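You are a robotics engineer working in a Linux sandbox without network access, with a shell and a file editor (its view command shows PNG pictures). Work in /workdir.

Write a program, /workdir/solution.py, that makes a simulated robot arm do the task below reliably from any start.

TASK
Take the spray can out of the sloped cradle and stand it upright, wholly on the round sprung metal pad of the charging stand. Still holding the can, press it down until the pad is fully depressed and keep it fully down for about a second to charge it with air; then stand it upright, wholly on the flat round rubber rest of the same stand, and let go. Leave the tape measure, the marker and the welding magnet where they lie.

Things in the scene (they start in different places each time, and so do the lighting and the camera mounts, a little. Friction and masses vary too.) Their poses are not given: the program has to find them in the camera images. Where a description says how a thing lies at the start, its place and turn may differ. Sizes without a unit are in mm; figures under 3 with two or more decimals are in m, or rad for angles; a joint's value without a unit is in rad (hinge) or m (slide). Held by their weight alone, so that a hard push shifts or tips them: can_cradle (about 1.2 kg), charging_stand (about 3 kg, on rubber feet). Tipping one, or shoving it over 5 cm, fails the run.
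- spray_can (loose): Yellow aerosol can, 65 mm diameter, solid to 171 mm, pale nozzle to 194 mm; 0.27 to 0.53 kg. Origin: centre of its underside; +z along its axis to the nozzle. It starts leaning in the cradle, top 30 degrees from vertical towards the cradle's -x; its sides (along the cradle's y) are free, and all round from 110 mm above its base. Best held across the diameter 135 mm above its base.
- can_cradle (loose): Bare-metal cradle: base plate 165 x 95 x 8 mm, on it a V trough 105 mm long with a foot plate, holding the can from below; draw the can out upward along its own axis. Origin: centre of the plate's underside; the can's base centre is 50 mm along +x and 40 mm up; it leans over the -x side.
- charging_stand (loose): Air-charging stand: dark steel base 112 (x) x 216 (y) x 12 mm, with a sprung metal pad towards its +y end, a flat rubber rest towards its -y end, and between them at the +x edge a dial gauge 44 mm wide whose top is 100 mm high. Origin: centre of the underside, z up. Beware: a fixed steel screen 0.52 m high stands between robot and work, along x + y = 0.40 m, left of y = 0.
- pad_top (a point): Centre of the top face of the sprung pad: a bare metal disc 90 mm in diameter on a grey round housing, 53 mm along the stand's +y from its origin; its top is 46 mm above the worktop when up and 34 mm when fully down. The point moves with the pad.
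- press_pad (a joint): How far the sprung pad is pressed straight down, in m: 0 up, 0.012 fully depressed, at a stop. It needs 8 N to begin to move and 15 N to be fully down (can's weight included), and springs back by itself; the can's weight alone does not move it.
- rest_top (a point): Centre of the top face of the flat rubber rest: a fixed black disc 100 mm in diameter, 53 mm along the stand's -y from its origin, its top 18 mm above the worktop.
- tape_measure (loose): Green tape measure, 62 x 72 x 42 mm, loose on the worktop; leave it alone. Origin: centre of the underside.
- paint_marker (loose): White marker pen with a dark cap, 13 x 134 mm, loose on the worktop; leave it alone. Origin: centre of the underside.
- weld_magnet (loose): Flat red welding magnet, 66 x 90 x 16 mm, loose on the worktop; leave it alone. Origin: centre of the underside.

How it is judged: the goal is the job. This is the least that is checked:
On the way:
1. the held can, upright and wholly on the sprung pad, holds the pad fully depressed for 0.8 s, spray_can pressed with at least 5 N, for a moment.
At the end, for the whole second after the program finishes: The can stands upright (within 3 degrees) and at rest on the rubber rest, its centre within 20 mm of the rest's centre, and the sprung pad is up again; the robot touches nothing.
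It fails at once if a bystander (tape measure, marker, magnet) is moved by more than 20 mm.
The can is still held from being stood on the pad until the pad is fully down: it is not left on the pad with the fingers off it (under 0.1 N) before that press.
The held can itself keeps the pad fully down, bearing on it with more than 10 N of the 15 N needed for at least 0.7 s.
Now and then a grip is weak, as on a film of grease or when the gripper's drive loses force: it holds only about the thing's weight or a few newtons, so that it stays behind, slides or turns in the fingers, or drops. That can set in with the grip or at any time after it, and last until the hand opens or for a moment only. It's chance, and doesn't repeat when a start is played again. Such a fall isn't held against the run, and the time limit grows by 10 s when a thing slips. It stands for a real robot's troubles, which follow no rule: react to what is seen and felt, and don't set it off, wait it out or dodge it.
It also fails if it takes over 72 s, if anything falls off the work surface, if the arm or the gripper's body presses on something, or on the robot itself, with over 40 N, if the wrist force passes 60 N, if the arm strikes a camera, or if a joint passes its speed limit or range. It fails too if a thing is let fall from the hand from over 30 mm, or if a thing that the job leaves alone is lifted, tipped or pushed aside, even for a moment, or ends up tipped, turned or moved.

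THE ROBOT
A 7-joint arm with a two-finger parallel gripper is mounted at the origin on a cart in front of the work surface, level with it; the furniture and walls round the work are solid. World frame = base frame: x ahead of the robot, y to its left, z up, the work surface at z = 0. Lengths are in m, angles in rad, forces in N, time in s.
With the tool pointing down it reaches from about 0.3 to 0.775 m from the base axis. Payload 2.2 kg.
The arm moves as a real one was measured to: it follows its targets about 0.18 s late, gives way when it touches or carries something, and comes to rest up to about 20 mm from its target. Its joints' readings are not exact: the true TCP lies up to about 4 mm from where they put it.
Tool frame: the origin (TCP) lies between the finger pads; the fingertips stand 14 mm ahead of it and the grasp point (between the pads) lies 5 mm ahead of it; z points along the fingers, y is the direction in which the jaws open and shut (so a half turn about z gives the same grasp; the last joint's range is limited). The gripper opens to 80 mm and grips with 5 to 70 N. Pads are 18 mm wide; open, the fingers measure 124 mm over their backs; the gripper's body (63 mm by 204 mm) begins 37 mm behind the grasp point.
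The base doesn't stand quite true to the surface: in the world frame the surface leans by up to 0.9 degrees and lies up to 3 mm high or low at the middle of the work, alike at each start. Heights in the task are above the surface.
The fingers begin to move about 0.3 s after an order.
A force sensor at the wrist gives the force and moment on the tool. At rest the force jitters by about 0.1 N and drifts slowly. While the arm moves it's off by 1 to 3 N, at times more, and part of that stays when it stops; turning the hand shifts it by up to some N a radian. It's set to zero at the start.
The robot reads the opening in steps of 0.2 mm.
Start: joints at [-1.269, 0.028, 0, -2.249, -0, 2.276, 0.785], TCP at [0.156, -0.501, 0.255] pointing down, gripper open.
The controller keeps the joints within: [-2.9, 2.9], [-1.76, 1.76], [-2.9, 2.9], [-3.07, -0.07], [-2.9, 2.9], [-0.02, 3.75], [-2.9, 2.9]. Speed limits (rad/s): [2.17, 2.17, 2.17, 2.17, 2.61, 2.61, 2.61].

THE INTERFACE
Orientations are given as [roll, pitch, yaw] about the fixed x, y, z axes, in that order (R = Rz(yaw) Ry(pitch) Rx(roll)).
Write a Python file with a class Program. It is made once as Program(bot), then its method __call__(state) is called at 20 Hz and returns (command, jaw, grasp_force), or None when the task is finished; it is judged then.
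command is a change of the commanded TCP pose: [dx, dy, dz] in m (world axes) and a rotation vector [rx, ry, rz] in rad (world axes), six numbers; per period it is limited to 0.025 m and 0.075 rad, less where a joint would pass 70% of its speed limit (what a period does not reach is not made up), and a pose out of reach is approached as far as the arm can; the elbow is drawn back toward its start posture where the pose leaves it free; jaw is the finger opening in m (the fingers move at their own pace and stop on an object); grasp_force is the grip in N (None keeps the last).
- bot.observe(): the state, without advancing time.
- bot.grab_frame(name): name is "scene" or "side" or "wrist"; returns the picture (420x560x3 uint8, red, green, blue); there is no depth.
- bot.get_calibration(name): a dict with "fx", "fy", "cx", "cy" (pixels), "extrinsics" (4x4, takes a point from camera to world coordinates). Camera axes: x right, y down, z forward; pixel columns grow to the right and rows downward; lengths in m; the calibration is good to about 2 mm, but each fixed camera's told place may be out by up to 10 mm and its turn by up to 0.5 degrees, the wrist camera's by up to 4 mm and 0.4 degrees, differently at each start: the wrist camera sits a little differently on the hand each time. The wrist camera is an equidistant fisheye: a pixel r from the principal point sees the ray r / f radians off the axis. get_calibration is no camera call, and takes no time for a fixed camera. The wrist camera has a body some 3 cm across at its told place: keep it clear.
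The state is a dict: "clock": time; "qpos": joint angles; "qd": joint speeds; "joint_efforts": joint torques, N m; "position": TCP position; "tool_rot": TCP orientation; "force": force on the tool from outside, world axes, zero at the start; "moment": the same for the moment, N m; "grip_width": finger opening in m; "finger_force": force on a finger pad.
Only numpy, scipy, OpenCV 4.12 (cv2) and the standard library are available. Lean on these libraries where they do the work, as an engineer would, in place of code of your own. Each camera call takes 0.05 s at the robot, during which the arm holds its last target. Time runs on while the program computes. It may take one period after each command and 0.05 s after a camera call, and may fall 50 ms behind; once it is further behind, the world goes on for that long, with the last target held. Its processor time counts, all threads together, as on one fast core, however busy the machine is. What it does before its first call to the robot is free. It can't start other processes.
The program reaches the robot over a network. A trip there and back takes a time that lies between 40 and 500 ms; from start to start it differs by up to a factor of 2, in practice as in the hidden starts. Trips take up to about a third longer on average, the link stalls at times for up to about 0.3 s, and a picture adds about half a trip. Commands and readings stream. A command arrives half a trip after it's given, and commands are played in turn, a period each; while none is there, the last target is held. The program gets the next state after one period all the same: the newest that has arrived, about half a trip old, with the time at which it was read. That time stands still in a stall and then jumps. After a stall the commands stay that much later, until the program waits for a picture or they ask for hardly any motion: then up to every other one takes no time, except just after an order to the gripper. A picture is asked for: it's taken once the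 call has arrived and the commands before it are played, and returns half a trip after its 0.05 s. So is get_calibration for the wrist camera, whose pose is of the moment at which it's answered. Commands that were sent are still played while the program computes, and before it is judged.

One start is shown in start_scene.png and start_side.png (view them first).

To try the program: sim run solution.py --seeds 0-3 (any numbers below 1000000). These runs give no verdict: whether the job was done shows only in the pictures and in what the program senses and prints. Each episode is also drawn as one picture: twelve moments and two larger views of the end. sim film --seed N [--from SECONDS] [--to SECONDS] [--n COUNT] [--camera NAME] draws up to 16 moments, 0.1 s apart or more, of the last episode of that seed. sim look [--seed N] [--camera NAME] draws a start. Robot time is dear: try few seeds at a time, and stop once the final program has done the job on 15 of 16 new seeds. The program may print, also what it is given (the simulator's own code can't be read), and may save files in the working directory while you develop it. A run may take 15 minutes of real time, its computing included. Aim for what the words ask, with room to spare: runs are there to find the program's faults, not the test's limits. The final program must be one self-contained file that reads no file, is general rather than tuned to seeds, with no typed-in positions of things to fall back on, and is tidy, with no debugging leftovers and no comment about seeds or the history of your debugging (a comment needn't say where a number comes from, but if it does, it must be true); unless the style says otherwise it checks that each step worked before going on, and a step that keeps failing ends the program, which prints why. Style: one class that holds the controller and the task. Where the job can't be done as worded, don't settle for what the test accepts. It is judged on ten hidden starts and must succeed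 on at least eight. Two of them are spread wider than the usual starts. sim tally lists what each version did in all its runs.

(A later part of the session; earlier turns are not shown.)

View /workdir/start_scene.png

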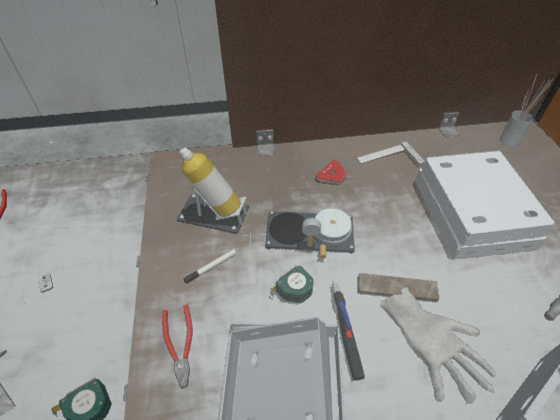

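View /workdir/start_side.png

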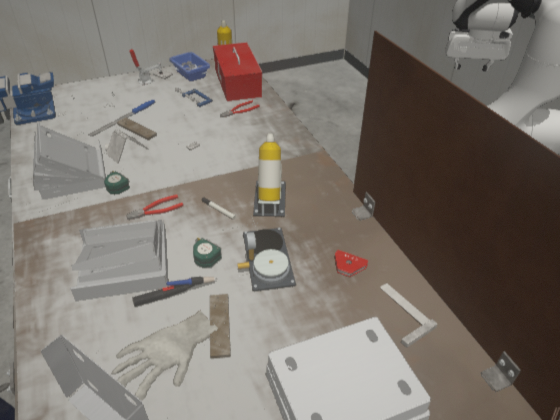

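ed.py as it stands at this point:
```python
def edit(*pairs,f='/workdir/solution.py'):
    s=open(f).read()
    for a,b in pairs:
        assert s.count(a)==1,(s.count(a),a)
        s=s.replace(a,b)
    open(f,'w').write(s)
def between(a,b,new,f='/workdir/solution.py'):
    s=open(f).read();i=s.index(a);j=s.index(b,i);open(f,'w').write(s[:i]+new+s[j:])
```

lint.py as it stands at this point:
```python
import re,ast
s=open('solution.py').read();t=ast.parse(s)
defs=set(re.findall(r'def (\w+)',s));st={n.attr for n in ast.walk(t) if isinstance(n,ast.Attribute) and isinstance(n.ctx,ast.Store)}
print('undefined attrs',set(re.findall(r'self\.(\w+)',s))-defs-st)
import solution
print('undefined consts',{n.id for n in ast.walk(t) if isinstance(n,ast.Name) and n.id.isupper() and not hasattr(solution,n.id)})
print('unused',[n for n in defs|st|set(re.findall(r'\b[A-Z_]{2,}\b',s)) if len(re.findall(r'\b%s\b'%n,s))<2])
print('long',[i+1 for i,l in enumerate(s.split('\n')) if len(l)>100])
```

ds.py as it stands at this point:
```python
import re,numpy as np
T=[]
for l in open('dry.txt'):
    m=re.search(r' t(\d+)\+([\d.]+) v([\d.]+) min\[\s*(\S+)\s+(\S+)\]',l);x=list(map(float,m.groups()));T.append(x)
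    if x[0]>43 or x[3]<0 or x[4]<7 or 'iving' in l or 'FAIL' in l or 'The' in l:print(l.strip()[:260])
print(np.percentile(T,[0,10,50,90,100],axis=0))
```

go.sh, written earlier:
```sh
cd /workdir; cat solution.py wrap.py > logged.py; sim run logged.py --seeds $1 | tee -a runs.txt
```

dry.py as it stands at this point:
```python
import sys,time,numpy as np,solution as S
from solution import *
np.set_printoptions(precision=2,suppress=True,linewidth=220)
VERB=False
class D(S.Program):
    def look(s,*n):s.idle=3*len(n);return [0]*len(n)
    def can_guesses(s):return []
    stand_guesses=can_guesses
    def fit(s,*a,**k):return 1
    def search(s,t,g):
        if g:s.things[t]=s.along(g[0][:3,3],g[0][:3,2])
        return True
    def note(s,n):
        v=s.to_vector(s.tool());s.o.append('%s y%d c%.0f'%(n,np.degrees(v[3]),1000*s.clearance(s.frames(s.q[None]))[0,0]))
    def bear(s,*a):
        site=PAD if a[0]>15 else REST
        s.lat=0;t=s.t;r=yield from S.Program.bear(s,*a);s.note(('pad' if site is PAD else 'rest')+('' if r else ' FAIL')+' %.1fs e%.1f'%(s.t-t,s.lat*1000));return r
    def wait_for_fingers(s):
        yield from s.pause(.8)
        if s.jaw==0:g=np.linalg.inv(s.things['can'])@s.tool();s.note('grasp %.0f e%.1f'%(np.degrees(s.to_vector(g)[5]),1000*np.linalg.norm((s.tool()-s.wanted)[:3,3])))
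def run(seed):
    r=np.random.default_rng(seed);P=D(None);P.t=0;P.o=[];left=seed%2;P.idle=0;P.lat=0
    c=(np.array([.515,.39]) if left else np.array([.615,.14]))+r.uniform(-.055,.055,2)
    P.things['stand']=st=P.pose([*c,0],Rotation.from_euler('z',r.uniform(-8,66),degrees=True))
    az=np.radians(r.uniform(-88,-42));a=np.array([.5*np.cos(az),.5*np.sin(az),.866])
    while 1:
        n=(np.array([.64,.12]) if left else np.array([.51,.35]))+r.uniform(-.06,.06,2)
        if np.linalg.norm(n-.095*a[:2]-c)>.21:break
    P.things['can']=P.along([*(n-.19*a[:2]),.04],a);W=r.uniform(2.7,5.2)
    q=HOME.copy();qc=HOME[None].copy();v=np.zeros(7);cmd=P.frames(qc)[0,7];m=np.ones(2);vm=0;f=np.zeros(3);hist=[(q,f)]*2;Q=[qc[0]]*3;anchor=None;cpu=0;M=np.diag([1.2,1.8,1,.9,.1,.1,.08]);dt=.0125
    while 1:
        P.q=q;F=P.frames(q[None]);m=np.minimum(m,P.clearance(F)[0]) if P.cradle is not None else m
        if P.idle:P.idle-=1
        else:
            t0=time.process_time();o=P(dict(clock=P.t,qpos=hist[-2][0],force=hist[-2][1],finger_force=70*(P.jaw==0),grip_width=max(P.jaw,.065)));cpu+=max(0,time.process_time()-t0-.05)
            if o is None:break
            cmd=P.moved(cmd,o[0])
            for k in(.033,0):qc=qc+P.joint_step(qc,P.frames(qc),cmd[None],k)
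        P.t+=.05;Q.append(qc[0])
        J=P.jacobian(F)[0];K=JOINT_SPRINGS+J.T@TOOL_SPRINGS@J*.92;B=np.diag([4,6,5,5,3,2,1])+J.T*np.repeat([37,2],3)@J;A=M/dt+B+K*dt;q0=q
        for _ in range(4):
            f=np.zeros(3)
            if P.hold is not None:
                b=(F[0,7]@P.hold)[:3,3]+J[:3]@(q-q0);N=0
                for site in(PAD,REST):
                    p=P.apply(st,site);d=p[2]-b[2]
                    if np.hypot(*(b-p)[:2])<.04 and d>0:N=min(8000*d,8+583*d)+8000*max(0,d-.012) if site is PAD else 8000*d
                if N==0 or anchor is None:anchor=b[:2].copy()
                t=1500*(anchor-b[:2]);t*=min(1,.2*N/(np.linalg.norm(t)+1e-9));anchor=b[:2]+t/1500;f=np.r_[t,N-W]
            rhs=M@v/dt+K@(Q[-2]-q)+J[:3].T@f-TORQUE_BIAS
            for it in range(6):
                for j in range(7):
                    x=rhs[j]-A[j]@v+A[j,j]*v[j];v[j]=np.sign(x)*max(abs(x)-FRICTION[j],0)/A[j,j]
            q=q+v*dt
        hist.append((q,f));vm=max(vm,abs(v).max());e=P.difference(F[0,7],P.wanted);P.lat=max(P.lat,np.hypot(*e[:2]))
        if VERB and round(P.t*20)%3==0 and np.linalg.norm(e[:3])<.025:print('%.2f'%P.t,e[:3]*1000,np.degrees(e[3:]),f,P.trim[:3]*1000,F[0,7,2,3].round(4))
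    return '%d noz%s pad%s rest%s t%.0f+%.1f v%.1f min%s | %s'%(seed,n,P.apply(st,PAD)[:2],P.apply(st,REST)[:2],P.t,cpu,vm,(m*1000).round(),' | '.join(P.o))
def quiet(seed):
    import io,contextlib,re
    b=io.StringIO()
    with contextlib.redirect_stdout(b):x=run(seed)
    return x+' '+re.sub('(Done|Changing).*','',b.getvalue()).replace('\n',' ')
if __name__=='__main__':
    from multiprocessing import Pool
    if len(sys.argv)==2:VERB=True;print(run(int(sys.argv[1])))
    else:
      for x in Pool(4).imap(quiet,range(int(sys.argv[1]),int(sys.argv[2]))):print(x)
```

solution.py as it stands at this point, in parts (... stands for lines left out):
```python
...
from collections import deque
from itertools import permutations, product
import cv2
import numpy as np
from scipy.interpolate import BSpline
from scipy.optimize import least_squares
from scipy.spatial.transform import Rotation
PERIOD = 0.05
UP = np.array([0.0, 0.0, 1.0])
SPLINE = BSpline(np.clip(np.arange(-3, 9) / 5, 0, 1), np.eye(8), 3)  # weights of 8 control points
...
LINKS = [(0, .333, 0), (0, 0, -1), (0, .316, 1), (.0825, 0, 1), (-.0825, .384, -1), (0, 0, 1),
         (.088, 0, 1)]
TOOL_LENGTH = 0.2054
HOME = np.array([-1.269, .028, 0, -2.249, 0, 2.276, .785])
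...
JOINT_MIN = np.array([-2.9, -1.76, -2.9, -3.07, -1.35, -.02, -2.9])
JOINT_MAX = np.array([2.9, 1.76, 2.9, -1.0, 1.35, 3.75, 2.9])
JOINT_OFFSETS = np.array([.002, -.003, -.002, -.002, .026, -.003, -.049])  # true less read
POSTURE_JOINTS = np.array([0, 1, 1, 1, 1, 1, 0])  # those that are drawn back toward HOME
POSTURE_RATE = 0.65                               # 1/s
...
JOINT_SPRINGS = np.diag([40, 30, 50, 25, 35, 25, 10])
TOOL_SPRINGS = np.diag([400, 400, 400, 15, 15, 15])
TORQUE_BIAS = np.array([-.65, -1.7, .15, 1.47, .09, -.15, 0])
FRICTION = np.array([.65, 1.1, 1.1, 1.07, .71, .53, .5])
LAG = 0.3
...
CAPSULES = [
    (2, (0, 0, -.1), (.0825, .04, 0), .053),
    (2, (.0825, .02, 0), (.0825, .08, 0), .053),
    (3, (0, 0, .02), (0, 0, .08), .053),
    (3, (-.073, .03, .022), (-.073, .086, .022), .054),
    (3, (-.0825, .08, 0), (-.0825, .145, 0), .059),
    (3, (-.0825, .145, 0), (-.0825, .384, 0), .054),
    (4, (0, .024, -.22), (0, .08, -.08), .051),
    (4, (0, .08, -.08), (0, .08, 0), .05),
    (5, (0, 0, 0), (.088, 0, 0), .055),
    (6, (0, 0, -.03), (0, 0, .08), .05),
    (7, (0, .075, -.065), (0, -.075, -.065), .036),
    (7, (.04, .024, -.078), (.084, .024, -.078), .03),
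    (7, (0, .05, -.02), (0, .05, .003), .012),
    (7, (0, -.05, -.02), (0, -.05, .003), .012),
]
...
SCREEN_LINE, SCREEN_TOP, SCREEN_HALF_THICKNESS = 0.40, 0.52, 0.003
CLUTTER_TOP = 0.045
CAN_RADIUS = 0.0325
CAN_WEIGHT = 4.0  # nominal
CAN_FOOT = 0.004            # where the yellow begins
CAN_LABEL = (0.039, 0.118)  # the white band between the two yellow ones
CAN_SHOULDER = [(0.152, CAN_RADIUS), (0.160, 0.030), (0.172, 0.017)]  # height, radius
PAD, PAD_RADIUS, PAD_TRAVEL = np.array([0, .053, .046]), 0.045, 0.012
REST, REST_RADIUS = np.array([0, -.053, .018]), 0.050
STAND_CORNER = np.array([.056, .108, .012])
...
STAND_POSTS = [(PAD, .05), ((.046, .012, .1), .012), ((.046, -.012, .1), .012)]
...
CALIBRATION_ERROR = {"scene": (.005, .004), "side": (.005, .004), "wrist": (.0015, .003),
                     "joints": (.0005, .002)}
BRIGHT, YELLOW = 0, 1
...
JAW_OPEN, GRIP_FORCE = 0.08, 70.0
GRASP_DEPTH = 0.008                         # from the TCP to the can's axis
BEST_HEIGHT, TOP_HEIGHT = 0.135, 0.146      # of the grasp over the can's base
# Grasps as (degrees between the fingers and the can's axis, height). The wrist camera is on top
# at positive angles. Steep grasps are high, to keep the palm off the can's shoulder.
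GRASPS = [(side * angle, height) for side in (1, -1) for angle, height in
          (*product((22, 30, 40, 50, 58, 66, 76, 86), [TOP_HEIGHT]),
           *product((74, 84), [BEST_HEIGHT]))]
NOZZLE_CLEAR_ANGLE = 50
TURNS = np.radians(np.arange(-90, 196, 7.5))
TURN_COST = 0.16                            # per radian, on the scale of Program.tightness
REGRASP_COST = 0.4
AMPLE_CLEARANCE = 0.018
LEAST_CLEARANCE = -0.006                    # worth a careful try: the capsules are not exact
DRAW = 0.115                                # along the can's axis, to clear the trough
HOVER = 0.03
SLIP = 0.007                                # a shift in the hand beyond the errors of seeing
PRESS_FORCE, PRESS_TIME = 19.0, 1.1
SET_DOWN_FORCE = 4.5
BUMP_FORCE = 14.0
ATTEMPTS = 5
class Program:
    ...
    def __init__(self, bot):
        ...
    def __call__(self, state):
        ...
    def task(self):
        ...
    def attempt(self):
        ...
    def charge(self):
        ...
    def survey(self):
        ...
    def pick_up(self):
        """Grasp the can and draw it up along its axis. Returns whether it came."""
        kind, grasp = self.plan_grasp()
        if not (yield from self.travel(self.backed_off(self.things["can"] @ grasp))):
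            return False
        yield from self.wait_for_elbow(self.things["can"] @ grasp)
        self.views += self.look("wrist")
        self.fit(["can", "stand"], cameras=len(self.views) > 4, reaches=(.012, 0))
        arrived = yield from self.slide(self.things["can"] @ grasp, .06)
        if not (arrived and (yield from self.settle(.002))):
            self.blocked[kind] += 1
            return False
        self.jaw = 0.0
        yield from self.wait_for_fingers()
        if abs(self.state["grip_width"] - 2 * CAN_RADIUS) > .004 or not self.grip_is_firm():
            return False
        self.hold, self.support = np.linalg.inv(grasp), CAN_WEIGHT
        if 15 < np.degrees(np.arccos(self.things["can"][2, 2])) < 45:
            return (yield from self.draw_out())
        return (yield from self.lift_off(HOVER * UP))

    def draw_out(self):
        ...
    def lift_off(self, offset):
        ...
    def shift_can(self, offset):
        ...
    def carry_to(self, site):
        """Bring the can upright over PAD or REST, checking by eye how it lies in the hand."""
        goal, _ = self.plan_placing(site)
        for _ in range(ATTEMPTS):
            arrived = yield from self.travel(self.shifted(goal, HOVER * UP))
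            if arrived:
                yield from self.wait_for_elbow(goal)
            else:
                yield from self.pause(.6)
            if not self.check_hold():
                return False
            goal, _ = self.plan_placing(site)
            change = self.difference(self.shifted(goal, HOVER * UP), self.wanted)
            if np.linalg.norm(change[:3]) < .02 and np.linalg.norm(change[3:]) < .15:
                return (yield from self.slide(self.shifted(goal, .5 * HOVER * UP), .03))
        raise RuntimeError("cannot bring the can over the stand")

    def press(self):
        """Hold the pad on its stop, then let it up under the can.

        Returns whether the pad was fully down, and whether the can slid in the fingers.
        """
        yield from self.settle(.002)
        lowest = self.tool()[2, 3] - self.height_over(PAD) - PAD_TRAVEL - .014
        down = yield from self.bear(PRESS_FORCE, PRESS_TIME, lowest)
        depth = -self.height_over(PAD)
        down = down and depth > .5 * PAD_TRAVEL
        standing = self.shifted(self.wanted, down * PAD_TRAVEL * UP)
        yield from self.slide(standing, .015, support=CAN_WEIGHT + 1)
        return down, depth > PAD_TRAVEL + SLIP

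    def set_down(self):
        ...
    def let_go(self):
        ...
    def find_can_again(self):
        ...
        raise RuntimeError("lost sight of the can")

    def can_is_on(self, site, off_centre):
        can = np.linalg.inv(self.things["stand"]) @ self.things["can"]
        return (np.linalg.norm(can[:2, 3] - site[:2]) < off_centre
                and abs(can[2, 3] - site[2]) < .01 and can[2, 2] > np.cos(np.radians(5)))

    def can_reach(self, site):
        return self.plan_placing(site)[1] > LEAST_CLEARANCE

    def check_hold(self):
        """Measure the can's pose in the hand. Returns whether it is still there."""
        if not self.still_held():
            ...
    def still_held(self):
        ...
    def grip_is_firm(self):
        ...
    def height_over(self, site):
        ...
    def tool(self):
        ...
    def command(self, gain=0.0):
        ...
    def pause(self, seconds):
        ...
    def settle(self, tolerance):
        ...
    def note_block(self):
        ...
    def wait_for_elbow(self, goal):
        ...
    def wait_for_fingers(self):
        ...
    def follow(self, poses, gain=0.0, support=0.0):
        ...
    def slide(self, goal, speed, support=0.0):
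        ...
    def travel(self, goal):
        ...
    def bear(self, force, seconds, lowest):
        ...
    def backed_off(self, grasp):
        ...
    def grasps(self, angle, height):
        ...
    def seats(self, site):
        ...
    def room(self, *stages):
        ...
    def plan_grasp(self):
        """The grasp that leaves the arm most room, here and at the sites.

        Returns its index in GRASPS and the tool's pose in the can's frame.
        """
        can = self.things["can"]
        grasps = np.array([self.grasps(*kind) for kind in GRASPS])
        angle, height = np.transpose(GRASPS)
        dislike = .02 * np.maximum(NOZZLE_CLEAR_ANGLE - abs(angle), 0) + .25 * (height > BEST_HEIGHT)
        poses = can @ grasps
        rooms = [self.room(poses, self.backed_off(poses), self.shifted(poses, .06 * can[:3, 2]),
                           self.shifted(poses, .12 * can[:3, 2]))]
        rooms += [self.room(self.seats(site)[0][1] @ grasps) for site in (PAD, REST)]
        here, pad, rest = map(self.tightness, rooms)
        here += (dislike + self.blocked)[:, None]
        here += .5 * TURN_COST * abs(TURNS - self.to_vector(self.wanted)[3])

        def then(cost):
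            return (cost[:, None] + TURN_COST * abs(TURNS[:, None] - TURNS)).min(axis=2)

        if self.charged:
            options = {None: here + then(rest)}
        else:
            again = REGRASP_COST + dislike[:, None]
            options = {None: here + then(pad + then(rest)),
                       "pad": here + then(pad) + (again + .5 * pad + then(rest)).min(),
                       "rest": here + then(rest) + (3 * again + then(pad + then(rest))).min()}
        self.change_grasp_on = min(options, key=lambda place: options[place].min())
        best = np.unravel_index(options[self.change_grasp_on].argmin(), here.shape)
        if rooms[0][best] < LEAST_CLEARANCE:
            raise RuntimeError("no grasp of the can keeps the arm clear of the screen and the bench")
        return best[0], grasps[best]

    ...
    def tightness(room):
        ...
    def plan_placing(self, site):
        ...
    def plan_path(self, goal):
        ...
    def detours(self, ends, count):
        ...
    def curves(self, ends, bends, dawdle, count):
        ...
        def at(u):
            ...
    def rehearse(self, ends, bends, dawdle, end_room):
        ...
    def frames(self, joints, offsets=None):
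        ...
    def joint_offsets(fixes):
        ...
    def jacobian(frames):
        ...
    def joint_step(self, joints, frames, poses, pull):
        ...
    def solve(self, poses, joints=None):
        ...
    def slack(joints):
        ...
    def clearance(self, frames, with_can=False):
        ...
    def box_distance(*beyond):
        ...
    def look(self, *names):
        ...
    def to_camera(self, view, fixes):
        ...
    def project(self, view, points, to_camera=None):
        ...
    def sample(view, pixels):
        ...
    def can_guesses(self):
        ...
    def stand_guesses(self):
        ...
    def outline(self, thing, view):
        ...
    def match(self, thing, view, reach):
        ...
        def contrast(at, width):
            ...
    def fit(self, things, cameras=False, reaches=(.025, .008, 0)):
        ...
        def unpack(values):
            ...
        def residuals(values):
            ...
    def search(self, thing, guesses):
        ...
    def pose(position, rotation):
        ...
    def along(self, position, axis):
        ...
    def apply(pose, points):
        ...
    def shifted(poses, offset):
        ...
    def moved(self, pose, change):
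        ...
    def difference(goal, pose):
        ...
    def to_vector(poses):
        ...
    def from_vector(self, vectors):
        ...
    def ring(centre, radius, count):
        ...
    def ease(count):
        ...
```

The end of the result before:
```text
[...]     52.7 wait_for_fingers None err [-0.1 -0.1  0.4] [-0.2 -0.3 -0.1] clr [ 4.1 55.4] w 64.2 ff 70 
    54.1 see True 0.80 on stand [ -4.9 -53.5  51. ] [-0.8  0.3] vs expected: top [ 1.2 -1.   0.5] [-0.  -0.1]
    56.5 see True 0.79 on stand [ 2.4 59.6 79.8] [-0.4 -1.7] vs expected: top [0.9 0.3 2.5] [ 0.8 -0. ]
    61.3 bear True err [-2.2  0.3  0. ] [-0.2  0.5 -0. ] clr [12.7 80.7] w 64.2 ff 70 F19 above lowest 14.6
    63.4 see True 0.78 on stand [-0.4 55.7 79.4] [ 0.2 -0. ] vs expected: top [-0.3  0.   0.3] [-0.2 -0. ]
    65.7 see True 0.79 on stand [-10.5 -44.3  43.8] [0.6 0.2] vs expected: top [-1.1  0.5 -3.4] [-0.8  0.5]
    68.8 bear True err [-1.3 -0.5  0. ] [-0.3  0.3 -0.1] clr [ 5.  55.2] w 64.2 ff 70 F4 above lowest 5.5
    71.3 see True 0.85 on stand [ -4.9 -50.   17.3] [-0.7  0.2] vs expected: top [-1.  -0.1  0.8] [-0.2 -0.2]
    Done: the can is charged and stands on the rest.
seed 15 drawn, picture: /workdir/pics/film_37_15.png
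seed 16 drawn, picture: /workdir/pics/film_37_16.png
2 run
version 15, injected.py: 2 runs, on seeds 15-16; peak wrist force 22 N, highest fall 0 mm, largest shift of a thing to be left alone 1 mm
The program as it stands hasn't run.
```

```bash
cd /workdir; export OMP_NUM_THREADS=1 OPENBLAS_NUM_THREADS=1; python3 - <<'E'
s=open('dry.py').read()
s=s.replace("    def note(s,n):","""    def survey(s):
        yield from S.Program.survey(s)
        r=np.random.default_rng(int(s.cradle[0]*1e6))
        while 1:
            c=r.uniform([.45,-.2],[.7,.45]);a=r.uniform(0,6.28);a=np.array([np.cos(a),np.sin(a),0])
            if np.linalg.norm(c-s.cradle[:2])>.15 and np.linalg.norm(c-s.things['stand'][:2,3])>.16:break
        s.things['can']=s.along(np.r_[c,.0325]-.09*a,a);s.o.append('LYING %s'%c)
    def note(s,n):""")
open('dry2.py','w').write(s)
E
python3 dry2.py 0 24 2>&1 | sed 's/noz.*rest\[[^]]*\]//' | cut -c1-260
```

```text
0  t36+2.0 v1.7 min[ 9. 17.] | LYING [ 0.46 -0.03] | grasp 66 e2.8 y37 c15 | pad 3.6s e1.7 y-67 c15 | rest 1.4s e1.5 y-67 c47  
1  t45+2.4 v1.6 min[-3.  1.] | LYING [ 0.48 -0.15] | grasp 58 e1.5 y37 c82 | pad 3.5s e1.3 y164 c-3 | grasp 40 e1.4 y172 c11 | rest 1.4s e1.4 y142 c8 Charged.   
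2  t6+0.7 v1.2 min[ 20. 218.] | LYING [0.47 0.29] Giving up: no grasp of the can keeps the arm clear of the screen and the bench 
3  t6+0.7 v1.2 min[ 27. 213.] | LYING [ 0.68 -0.08] Giving up: no grasp of the can keeps the arm clear of the screen and the bench 
4  t6+0.6 v1.2 min[ 27. 213.] | LYING [0.68 0.35] Giving up: no grasp of the can keeps the arm clear of the screen and the bench 
5  t40+1.8 v1.3 min[1. 8.] | LYING [0.57 0.01] | grasp 58 e0.6 y92 c40 | pad 3.5s e1.2 y164 c1 | grasp 22 e2.0 y180 c16 | rest 1.5s e1.1 y164 c4 Charged.   
6  t6+0.6 v1.2 min[ 26. 216.] | LYING [0.45 0.02] Giving up: no grasp of the can keeps the arm clear of the screen and the bench 
7  t6+0.6 v1.2 min[ 22. 211.] | LYING [0.66 0.05] Giving up: no grasp of the can keeps the arm clear of the screen and the bench 
8  t39+1.7 v1.2 min[-2. 10.] | LYING [ 0.63 -0.14] | grasp 86 e1.5 y55 c35 | pad 3.6s e1.8 y-59 c5 | rest 1.4s e1.2 y-60 c23  
9  t46+2.9 v1.2 min[-41.  18.] | LYING [ 0.52 -0.19] | grasp 76 e1.1 y129 c60 | rest 1.4s e1.4 y134 c-41 | grasp 22 e1.7 y142 c6 | pad 3.6s e1.3 y142 c16 | rest 1.5s e1.6 y142 c6 Found no path that keeps the arm clear.  
10  t6+0.6 v1.2 min[ 27. 213.] | LYING [0.7  0.43] Giving up: no grasp of the can keeps the arm clear of the screen and the bench 
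11  t6+0.6 v1.2 min[ 32. 213.] | LYING [0.68 0.37] Giving up: no grasp of the can keeps the arm clear of the screen and the bench 
12  t40+1.8 v1.2 min[ 1. 11.] | LYING [0.55 0.03] | grasp 58 e1.6 y76 c13 | pad 3.5s e0.9 y134 c2 | grasp 30 e0.8 y112 c14 | rest 1.4s e1.1 y89 c1 Charged.   
13  t6+0.6 v1.2 min[ 21. 210.] | LYING [0.69 0.08] Giving up: no grasp of the can keeps the arm clear of the screen and the bench 
14  t6+0.6 v1.2 min[ 23. 215.] | LYING [0.67 0.34] Giving up: no grasp of the can keeps the arm clear of the screen and the bench 
15  t38+1.9 v1.3 min[-0.  1.] | LYING [ 0.61 -0.1 ] | grasp 58 e1.2 y98 c73 | pad 3.5s e1.2 y164 c-0 | grasp 40 e1.4 y172 c12 | rest 1.4s e1.8 y157 c5 Charged.   
16  t6+0.5 v1.2 min[ 23. 212.] | LYING [ 0.51 -0.08] Giving up: no grasp of the can keeps the arm clear of the screen and the bench 
17  t6+0.5 v1.2 min[ 21. 211.] | LYING [0.49 0.17] Giving up: no grasp of the can keeps the arm clear of the screen and the bench 
18  t33+1.4 v1.2 min[20. -8.] | LYING [ 0.6  -0.07] | grasp -86 e1.3 y-34 c32 | pad 3.5s e1.7 y112 c25 | rest 1.4s e1.8 y112 c49  
19  t6+0.6 v1.2 min[ 21. 211.] | LYING [ 0.66 -0.15] Giving up: no grasp of the can keeps the arm clear of the screen and the bench 
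20  t6+0.6 v1.2 min[ 32. 212.] | LYING [ 0.66 -0.06] Giving up: no grasp of the can keeps the arm clear of the screen and the bench 
21  t41+1.7 v1.2 min[ 2. 10.] | LYING [ 0.56 -0.16] | grasp 58 e1.0 y30 c92 | pad 3.5s e0.9 y149 c2 | grasp 22 e1.0 y157 c17 | rest 1.5s e1.2 y164 c5 Charged.   
22  t33+1.6 v1.3 min[1. 5.] | LYING [ 0.64 -0.11] | grasp 74 e1.8 y3 c19 | pad 3.4s e1.7 y-74 c26 | rest 1.3s e1.4 y-75 c75  
23  t6+0.6 v1.2 min[ 18. 211.] | LYING [ 0.61 -0.11] Giving up: no grasp of the can keeps the arm clear of the screen and the bench
```

```bash
cd /workdir; export OMP_NUM_THREADS=1 OPENBLAS_NUM_THREADS=1; python3 - <<'E'
from ed import *
edit(("""        rooms = [self.room(poses, self.backed_off(poses), self.shifted(poses, .06 * can[:3, 2]),
                           self.shifted(poses, .12 * can[:3, 2]))]
""","""        rise = DRAW * (can[:3, 2] if self.can_is_in_cradle() else UP)
        rooms = [self.room(poses, self.backed_off(poses), self.shifted(poses, rise / 2),
                           self.shifted(poses, rise))]
"""),
("""        if 15 < np.degrees(np.arccos(self.things["can"][2, 2])) < 45:
""","""        if self.can_is_in_cradle():
"""),
("    def can_reach(",'''    def can_is_in_cradle(self):
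        return 15 < np.degrees(np.arccos(self.things["can"][2, 2])) < 45

    def can_reach('''),
("""        goal, _ = self.plan_placing(site)
        for _ in range(ATTEMPTS):
""","""        goal, room = self.plan_placing(site)
        for _ in range(ATTEMPTS):
            if room < 2 * LEAST_CLEARANCE:
                raise RuntimeError("the arm has no room to bring the can to the stand")
"""),
("            goal, _ = self.plan_placing(site)\n","            goal, room = self.plan_placing(site)\n"))
E
python3 dry2.py 0 24 2>&1 | sed 's/noz.*rest\[[^]]*\]//' | cut -c1-150; python3 lint.py; awk 'length>100{print NR": "$0}' solution.py
```

```text
0  t36+1.9 v1.7 min[ 9. 17.] | LYING [ 0.46 -0.03] | grasp 66 e2.8 y37 c15 | pad 3.6s e1.7 y-67 c15 | rest 1.4s e1.5 y-67 c47  
1  t45+2.4 v1.6 min[-3.  1.] | LYING [ 0.48 -0.15] | grasp 58 e1.5 y37 c82 | pad 3.5s e1.3 y164 c-3 | grasp 40 e1.4 y172 c11 | rest 1.4s e1.4 y142 c8 
2  t6+0.7 v1.2 min[ 20. 218.] | LYING [0.47 0.29] Giving up: no grasp of the can keeps the arm clear of the screen and the bench 
3  t6+0.7 v1.2 min[ 27. 213.] | LYING [ 0.68 -0.08] Giving up: no grasp of the can keeps the arm clear of the screen and the bench 
4  t6+0.6 v1.2 min[ 27. 213.] | LYING [0.68 0.35] Giving up: no grasp of the can keeps the arm clear of the screen and the bench 
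5  t40+1.7 v1.3 min[1. 8.] | LYING [0.57 0.01] | grasp 58 e0.6 y92 c40 | pad 3.5s e1.2 y164 c1 | grasp 22 e2.0 y180 c16 | rest 1.5s e1.1 y164 c4 Charg
6  t6+0.6 v1.2 min[ 26. 216.] | LYING [0.45 0.02] Giving up: no grasp of the can keeps the arm clear of the screen and the bench 
7  t6+0.6 v1.2 min[ 22. 211.] | LYING [0.66 0.05] Giving up: no grasp of the can keeps the arm clear of the screen and the bench 
8  t39+1.6 v1.2 min[-2. 10.] | LYING [ 0.63 -0.14] | grasp 86 e1.5 y55 c35 | pad 3.6s e1.8 y-59 c5 | rest 1.4s e1.2 y-60 c23  
9  t39+1.6 v1.2 min[2. 3.] | LYING [ 0.52 -0.19] | grasp 58 e0.4 y128 c83 | pad 3.5s e0.9 y149 c5 | grasp 40 e0.6 y149 c13 | rest 1.4s e0.6 y149 c2 Ch
10  t6+0.5 v1.2 min[ 27. 213.] | LYING [0.7  0.43] Giving up: no grasp of the can keeps the arm clear of the screen and the bench 
11  t6+0.6 v1.2 min[ 32. 213.] | LYING [0.68 0.37] Giving up: no grasp of the can keeps the arm clear of the screen and the bench 
12  t40+1.8 v1.2 min[1. 4.] | LYING [0.55 0.03] | grasp 50 e1.3 y76 c39 | pad 3.6s e1.3 y127 c6 | grasp 30 e0.5 y112 c15 | rest 1.4s e1.3 y89 c1 Charg
13  t6+0.6 v1.2 min[ 21. 210.] | LYING [0.69 0.08] Giving up: no grasp of the can keeps the arm clear of the screen and the bench 
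14  t6+0.6 v1.2 min[ 23. 215.] | LYING [0.67 0.34] Giving up: no grasp of the can keeps the arm clear of the screen and the bench 
15  t32+1.2 v1.2 min[2. 4.] | LYING [ 0.61 -0.1 ] | grasp 50 e1.5 y98 c75 | pad 3.6s e1.1 y172 c7 | rest 1.4s e1.5 y157 c4  
16  t6+0.5 v1.2 min[ 23. 212.] | LYING [ 0.51 -0.08] Giving up: no grasp of the can keeps the arm clear of the screen and the bench 
17  t6+0.5 v1.2 min[ 21. 211.] | LYING [0.49 0.17] Giving up: no grasp of the can keeps the arm clear of the screen and the bench 
18  t33+1.4 v1.4 min[12.  4.] | LYING [ 0.6  -0.07] | grasp -84 e1.1 y-34 c18 | pad 3.5s e2.3 y112 c22 | rest 1.4s e2.6 y112 c47  
19  t6+0.6 v1.2 min[ 21. 211.] | LYING [ 0.66 -0.15] Giving up: no grasp of the can keeps the arm clear of the screen and the bench 
20  t6+0.6 v1.2 min[ 32. 212.] | LYING [ 0.66 -0.06] Giving up: no grasp of the can keeps the arm clear of the screen and the bench 
21  t54+2.4 v1.5 min[1. 1.] | LYING [ 0.56 -0.16] | grasp 58 e1.3 y31 c97 | pad 3.5s e1.6 y149 c2 | grasp 22 e1.0 y157 c17 | rest 1.5s e0.9 y164 c5 Ch
22  t40+1.7 v1.4 min[4. 7.] | LYING [ 0.64 -0.11] | grasp 84 e1.1 y3 c18 | pad 3.4s e1.1 y-81 c45 | grasp 74 e1.3 y-75 c32 | rest 1.3s e2.5 y-74 c74 C
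23  t6+0.6 v1.2 min[ 18. 211.] | LYING [ 0.61 -0.11] Giving up: no grasp of the can keeps the arm clear of the screen and the bench 
undefined attrs set()
undefined consts set()
unused ['__call__', 'INTER_LINEAR', 'BORDER_REPLICATE', 'CC_STAT_AREA', 'TCP', '__init__']
long [191, 194, 373, 435, 531, 554, 571, 597, 604, 632, 825, 909]
191:         """Find things with the fixed cameras, then refine with two differently turned hand views."""
194:             if self.search("can", self.can_guesses()) and self.search("stand", self.stand_guesses()):
373:             self.trim = np.clip(self.trim + gain * np.clip(error, -limit, limit), -3 * limit, 3 * limit)
435:         """Play one pose per period. Returns False if the can is lost or the hand meets something."""
531:         dislike = .02 * np.maximum(NOZZLE_CLEAR_ANGLE - abs(angle), 0) + .25 * (height > BEST_HEIGHT)
554:             raise RuntimeError("no grasp of the can keeps the arm clear of the screen and the bench")
571:         cost = self.tightness(room) + TURN_COST * turning + .05 * (turning > .07) + off_centre[:, None]
597:             dawdle = np.maximum(0, dawdle[parents] + 2 * size[:, 0, 0] * self.random.normal(size=80))
604:         """Random bends that lift the hand, swing it right of the screen, or point it down to turn."""
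632:         times = np.linalg.norm(np.diff(at(grid), axis=1) / [speed, speed / .6, speed, 1.1, 1.1, 1.1],
825:                 turn, at = Rotation.from_euler("z", yaws[score[index].argmax()]), tuple(peaks[index])
909:         """Fit things, and optionally the cameras' errors, to the views. Returns the share matched."""
```

```bash
cd /workdir; export OMP_NUM_THREADS=1 OPENBLAS_NUM_THREADS=1; cat > ly.py <<'E'
from solution import *
P=Program(None);P.things['stand']=P.pose([.51,.39,0],Rotation.identity());P.cradle=np.array([.5,.6,.13])
G=np.array([P.grasps(*k) for k in GRASPS])
for c in ((.64,-.1),(.55,0),(.65,.1),(.6,.2)):
  o=[]
  for a in range(0,360,30):
    d=np.array([np.cos(np.radians(a)),np.sin(np.radians(a)),0]);can=P.things['can']=P.along(np.r_[c,.0325]-.09*d,d);T=(can@G).reshape(-1,4,4)
    q,ok=P.solve(T);cl=P.clearance(P.frames(q));r=np.where(ok,cl.min(1),-1);r2=P.room(T,P.backed_off(T))
    o.append('%d:%.0f/%.0f'%(a,r.max()*1000,r2.max()*1000))
  print(c,*o)
E
python3 ly.py
```

```text
(0.64, -0.1) 0:2/-8 30:-10/-24 60:-27/-35 90:-44/-46 120:-25/-36 150:-4/-10 180:3/2 210:20/18 240:24/18 270:22/18 300:18/18 330:10/10
(0.55, 0) 0:-10/-10 30:-23/-23 60:-40/-50 90:-43/-43 120:-39/-39 150:-29/-30 180:-18/-23 210:-9/-12 240:13/13 270:18/18 300:18/18 330:7/7
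(0.65, 0.1) 0:-24/-24 30:-52/-53 60:-51/-53 90:-47/-50 120:-46/-46 150:-44/-44 180:-32/-36 210:-20/-20 240:7/-3 270:8/8 300:-5/-6 330:-22/-22
(0.6, 0.2) 0:-41/-41 30:-50/-50 60:-49/-50 90:-48/-48 120:-38/-38 150:-27/-27 180:-28/-33 210:-32/-46 240:-38/-38 270:-12/-12 300:-12/-12 330:-32/-32
/workdir/ly.py:8: UserWarning: Gimbal lock detected. Setting third angle to zero since it is not possible to uniquely determine all angles.
  q,ok=P.solve(T);cl=P.clearance(P.frames(q));r=np.where(ok,cl.min(1),-1);r2=P.room(T,P.backed_off(T))
/workdir/solution.py:516: UserWarning: Gimbal lock detected. Setting third angle to zero since it is not possible to uniquely determine all angles.
  joints, reached = self.solve(poses.reshape(-1, 4, 4), joints)
```

```bash
cd /workdir; export OMP_NUM_THREADS=1 OPENBLAS_NUM_THREADS=1; python3 - <<'E'
from ed import *
edit(("then refine with two differently turned hand views.","then refine with two views from the hand."),
("""            if self.search("can", self.can_guesses()) and self.search("stand", self.stand_guesses()):
""","""            if (self.search("can", self.can_guesses())
                    and self.search("stand", self.stand_guesses())):
"""),
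("""            self.trim = np.clip(self.trim + gain * np.clip(error, -limit, limit), -3 * limit, 3 * limit)
""","""            self.trim = (self.trim + gain * error.clip(-limit, limit)).clip(-3 * limit, 3 * limit)
"""),
("Returns False if the can is lost or the hand meets something.","Returns False if the can is lost or the hand is blocked."),
("""        dislike = .02 * np.maximum(NOZZLE_CLEAR_ANGLE - abs(angle), 0) + .25 * (height > BEST_HEIGHT)
""","""        dislike = .02 * (NOZZLE_CLEAR_ANGLE - abs(angle)).clip(0) + .25 * (height > BEST_HEIGHT)
"""),
("no grasp of the can keeps the arm clear of the screen and the bench","no grasp keeps the arm clear of the screen and the bench"),
("""        cost = self.tightness(room) + TURN_COST * turning + .05 * (turning > .07) + off_centre[:, None]
""","""        cost = self.tightness(room) + off_centre[:, None]
        cost += TURN_COST * turning + .05 * (turning > .07)
"""),
("""dawdle = np.maximum(0, dawdle[parents] + 2 * size[:, 0, 0] * self.random.normal(size=80))""","""dawdle = (dawdle[parents] + 2 * size[:, 0, 0] * self.random.normal(size=80)).clip(0)"""),
("Random bends that lift the hand, swing it right of the screen, or point it down to turn.","Random bends that lift the hand, swing it past the screen, or point it down to turn."),
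("""        times = np.linalg.norm(np.diff(at(grid), axis=1) / [speed, speed / .6, speed, 1.1, 1.1, 1.1],
                               axis=2)
""","""        rates = [speed, speed / .6, speed, 1.1, 1.1, 1.1]
        times = np.linalg.norm(np.diff(at(grid), axis=1) / rates, axis=2)
"""),
("""                turn, at = Rotation.from_euler("z", yaws[score[index].argmax()]), tuple(peaks[index])
""","""                turn = Rotation.from_euler("z", yaws[score[index].argmax()])
                at = tuple(peaks[index])
"""),
("Fit things, and optionally the cameras' errors, to the views. Returns the share matched.","Fit things, and optionally camera errors, to the views. Returns the share matched."),
("NOZZLE_CLEAR_ANGLE = 50\n","NOZZLE_CLEAR_ANGLE = 50                     # steeper grasps bring the palm over the nozzle\n"),
("""        down = down and depth > .5 * PAD_TRAVEL
""","""        print(f"The hand pressed {1000 * depth:.0f} mm down on the pad.")
        down = down and depth > .5 * PAD_TRAVEL
"""))
E
python3 lint.py; python3 dry.py 0 60 > dry.txt; python3 ds.py | tail -12; grep -c Giving dry.txt; md5sum solution.py; sim run solution.py --seeds 100-103 | tee -a final.txt; sim tally | tail -2
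```

```text
undefined attrs set()
undefined consts set()
unused ['__init__', 'BORDER_REPLICATE', 'INTER_LINEAR', 'TCP', '__call__', 'CC_STAT_AREA']
long []
53 noz[0.59 0.14] pad[0.45 0.46] rest[0.48 0.36] t38+1.5 v1.3 min[ 9. 15.] | grasp 40 e1.6 y-58 c10 | pad 3.5s e0.9 y134 c10 | rest 1.2s e1.1 y120 c11 The hand pressed 13 mm down on the pad.
54 noz[0.46 0.34] pad[0.59 0.2 ] rest[0.58 0.09] t40+1.6 v1.2 min[ 4. 18.] | grasp 50 e0.2 y106 c17 | pad 3.5s e1.4 y119 c4 | grasp -84 e2.0 y119 c20 | rest 1.4s e1.6 y120 c48 The hand pressed 13 mm down on the pad. Charged.
55 noz[0.64 0.15] pad[0.54 0.48] rest[0.56 0.38] t33+1.2 v1.3 min[-5. 18.] | grasp -40 e0.4 y98 c9 | pad 3.5s e1.1 y37 c-5 | rest 1.4s e1.7 y-22 c5 The hand pressed 13 mm down on the pad.
56 noz[0.52 0.32] pad[0.59 0.11] rest[0.69 0.06] t33+1.4 v1.2 min[ 9. 21.] | grasp 66 e0.6 y120 c13 | pad 3.5s e1.4 y-52 c16 | rest 1.4s e2.1 y-74 c29 The hand pressed 13 mm down on the pad.
57 noz[0.63 0.08] pad[0.49 0.42] rest[0.58 0.36] t33+1.3 v1.3 min[ 5. 13.] | grasp -30 e1.1 y85 c12 | pad 3.6s e1.2 y-30 c13 | rest 1.5s e1.2 y-22 c5 The hand pressed 13 mm down on the pad.
58 noz[0.51 0.4 ] pad[0.58 0.23] rest[0.6  0.13] t47+1.9 v1.4 min[ 0. 16.] | grasp 50 e2.3 y123 c12 | pad 3.5s e1.9 y127 c5 | grasp 58 e1.8 y134 c3 | rest 1.3s e1.2 y-67 c2 The hand pressed 13 mm down on the pad. Charged.
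59 noz[0.6  0.08] pad[0.52 0.48] rest[0.53 0.37] t33+1.3 v1.4 min[ 7. 16.] | grasp -30 e1.3 y92 c10 | pad 3.6s e1.7 y6 c7 | rest 1.4s e1.3 y-45 c12 The hand pressed 13 mm down on the pad.
[[32.   1.1  1.2 -5.   2. ]
 [33.   1.2  1.2  1.   9. ]
 [37.   1.5  1.3  5.  16. ]
 [40.1  1.6  1.4  9.  20.1]
 [47.   1.9  1.5 11.  22. ]]
0
87b14d837d076371e9810db7cc77d3f1  solution.py
seed 100: ran (44.06 s, 3.31 s of it while the program computed)
  peaks (forces smoothed over 0.04 s; joint_speed as a share of its limit): {'wrist_N': 19.74, 'joint_speed': 0.51}
  printed:
    The hand pressed 10 mm down on the pad.
    Charged. Changing the grasp on the pad before going on to the rest.
    Done: the can is charged and stands on the rest.
seed 101: ran (74.04 s, 4.33 s of it while the program computed)
  peaks (forces smoothed over 0.04 s; joint_speed as a share of its limit): {'wrist_N': 19.04, 'joint_speed': 0.54}
  printed:
    The grasp failed.
    The hand pressed 8 mm down on the pad.
    The pad did not go fully down: taking the can to the rest for a new grasp.
    The hand pressed 11 mm down on the pad.
    Done: the can is charged and stands on the rest.
seed 102: ran (40.29 s, 3.18 s of it while the program computed)
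  peaks (forces smoothed over 0.04 s; joint_speed as a share of its limit): {'wrist_N': 21.66, 'joint_speed': 0.5}
  printed:
    The hand pressed 12 mm down on the pad.
    Done: the can is charged and stands on the rest.
seed 103: ran (43.38 s, 3.12 s of it while the program computed)
  peaks (forces smoothed over 0.04 s; joint_speed as a share of its limit): {'wrist_N': 21.15, 'joint_speed': 0.51}
  printed:
    The hand pressed 10 mm down on the pad.
    Done: the can is charged and stands on the rest.
seed 100 drawn, picture: /workdir/pics/film_41_100.png
seed 101 drawn, picture: /workdir/pics/film_41_101.png
seed 102 drawn, picture: /workdir/pics/film_41_102.png
seed 103 drawn, picture: /workdir/pics/film_41_103.png
4 run
version 15, injected.py: 2 runs, on seeds 15-16; peak wrist force 22 N, highest fall 0 mm, largest shift of a thing to be left alone 1 mm
version 16, solution.py as it stands: 4 runs, on seeds 100-103; peak wrist force 22 N, highest fall 1 mm, largest shift of a thing to be left alone 1 mm
```

View /workdir/pics/film_41_101.png

```bash
cd /workdir; sim film --seed 101 --from 10 --to 42 --n 16 --camera side; sim film --seed 101 --from 33 --to 42 --n 12 --camera wrist
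```

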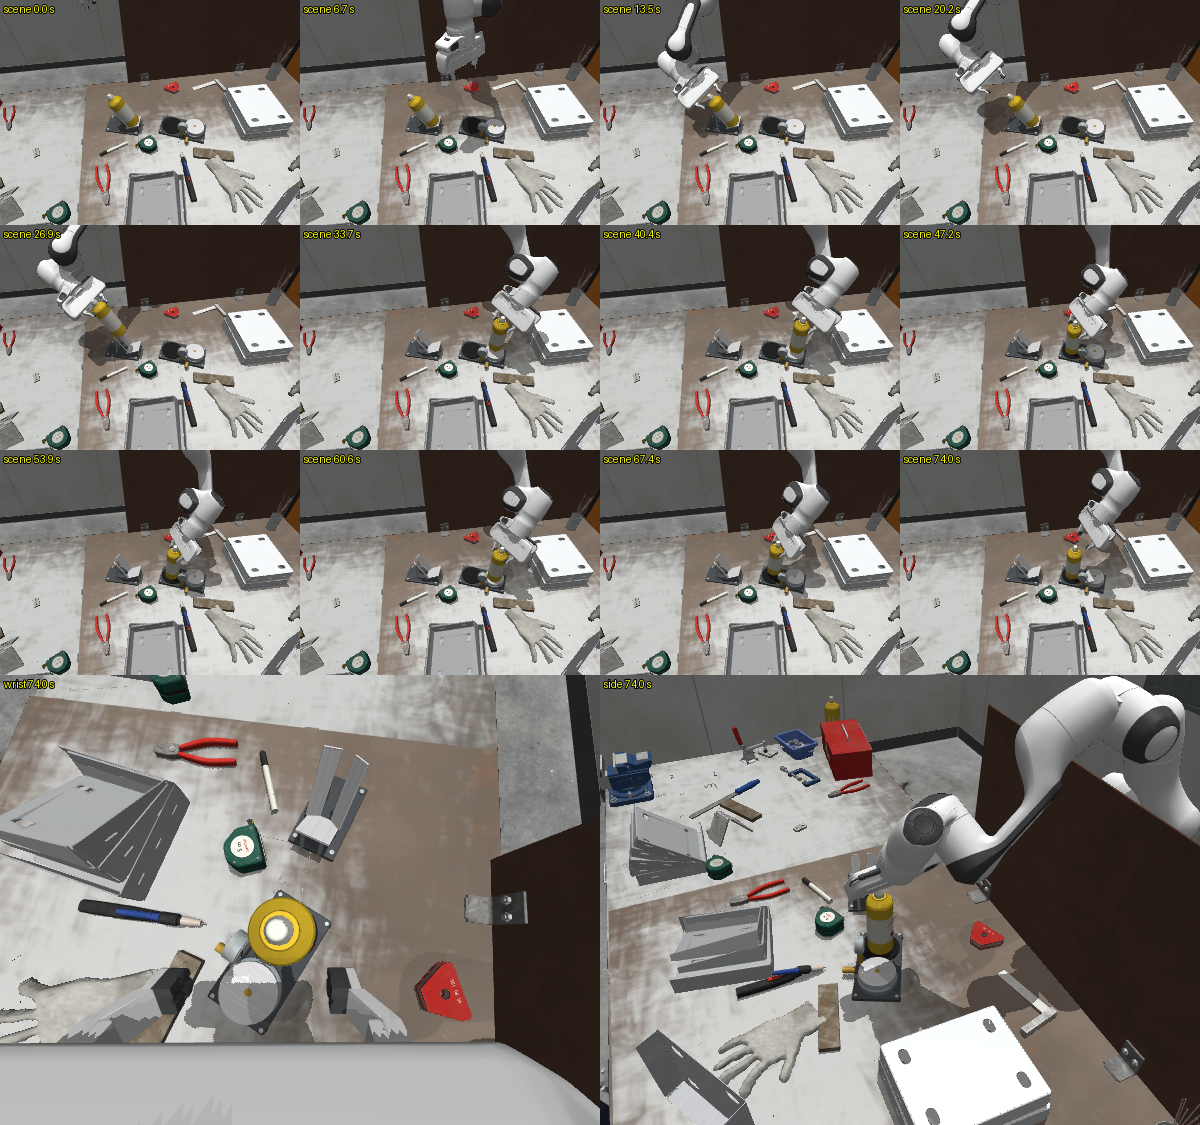

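```text
picture: /workdir/pics/part_1_101.png
picture: /workdir/pics/part_2_101.png
```

View /workdir/pics/part_1_101.png

```bash
cd /workdir; sh go.sh 101-101
```

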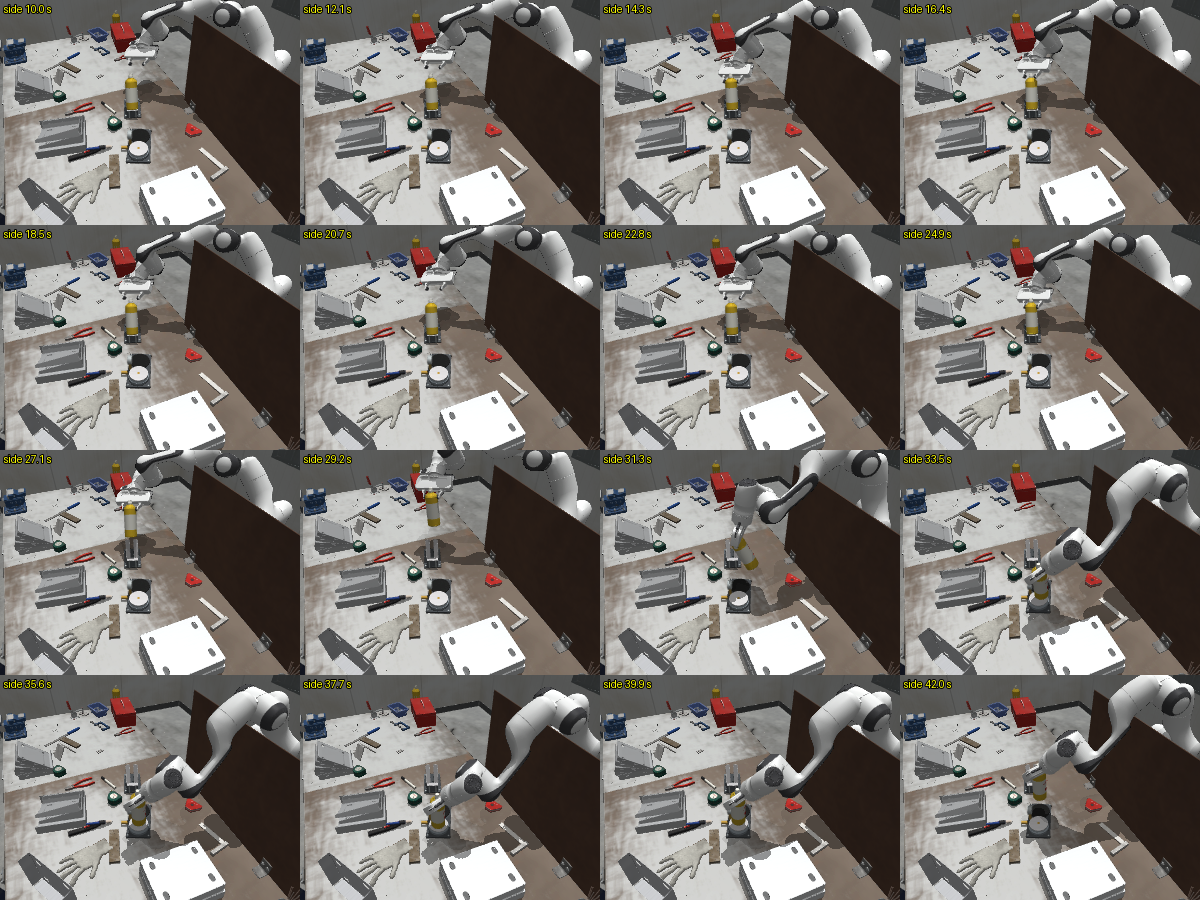

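```text
seed 101: ran (42.68 s, 2.78 s of it while the program computed)
  peaks (forces smoothed over 0.04 s; joint_speed as a share of its limit): {'wrist_N': 17.65, 'joint_speed': 0.55}
  printed:
    /workdir/data/r_2531216449.pkl
    7.3 plan share 0.86 can [635.4 237.4  41.7] lean 31.1 pad [488.  487.2  48.8] rest [524.5 388.   19.8] grasp [ 82.5  -0.  -40. ] 0.146 None
    15.5 wait_for_fingers None err [ 1.  -0.3  0.7] [ 0.1  0.2 -0.2] clr [ 7.9 16.5] w 64.2 ff 70 
    16.9 see True 0.95 on stand [  55.4 -246.9   68.5] [  2.9 -28.4] vs expected: top [0.4 0.5 0.6] [-0.1 -0.6]
    18.8 see True 0.93 on stand [  60.5 -292.6  145.3] [  2.7 -27.8] vs expected: top [-0.4 -2.4 -6.2] [0.3 0.6]
    24.8 see True 0.80 on stand [-16.2  51.7  66.8] [ 4.  -0.4] vs expected: top [-0.4  0.4 -1.2] [0.4 0.9]
    31.3 bear True err [-1.3  0.9  0. ] [ 0.   0.5 -0.3] clr [ 10.8 101. ] w 64.2 ff 70 F19 above lowest 14.4
    The hand pressed 12 mm down on the pad.
    33.6 see True 0.79 on stand [ 0.  59.5 80.8] [-0.5 -1.1] vs expected: top [-0.3  0.2  0.4] [-0.2 -0.4]
    35.9 see True 0.79 on stand [ -7.2 -46.6  47.6] [ 0.8 -1.3] vs expected: top [-0.1 -0.1 -0.6] [ 0.1 -0.3]
    38.9 bear True err [-0.1 -0.2  0. ] [-0.   0.2 -0. ] clr [ 7.5 63.1] w 64.2 ff 70 F4 above lowest 8.3
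    41.4 see True 0.92 on stand [ -0.7 -53.6  18.8] [0.2 0. ] vs expected: top [-0.2 -0.8 -0.5] [0.3 0.1]
    Done: the can is charged and stands on the rest.
seed 101 drawn, picture: /workdir/pics/film_42_101.png
1 run
```

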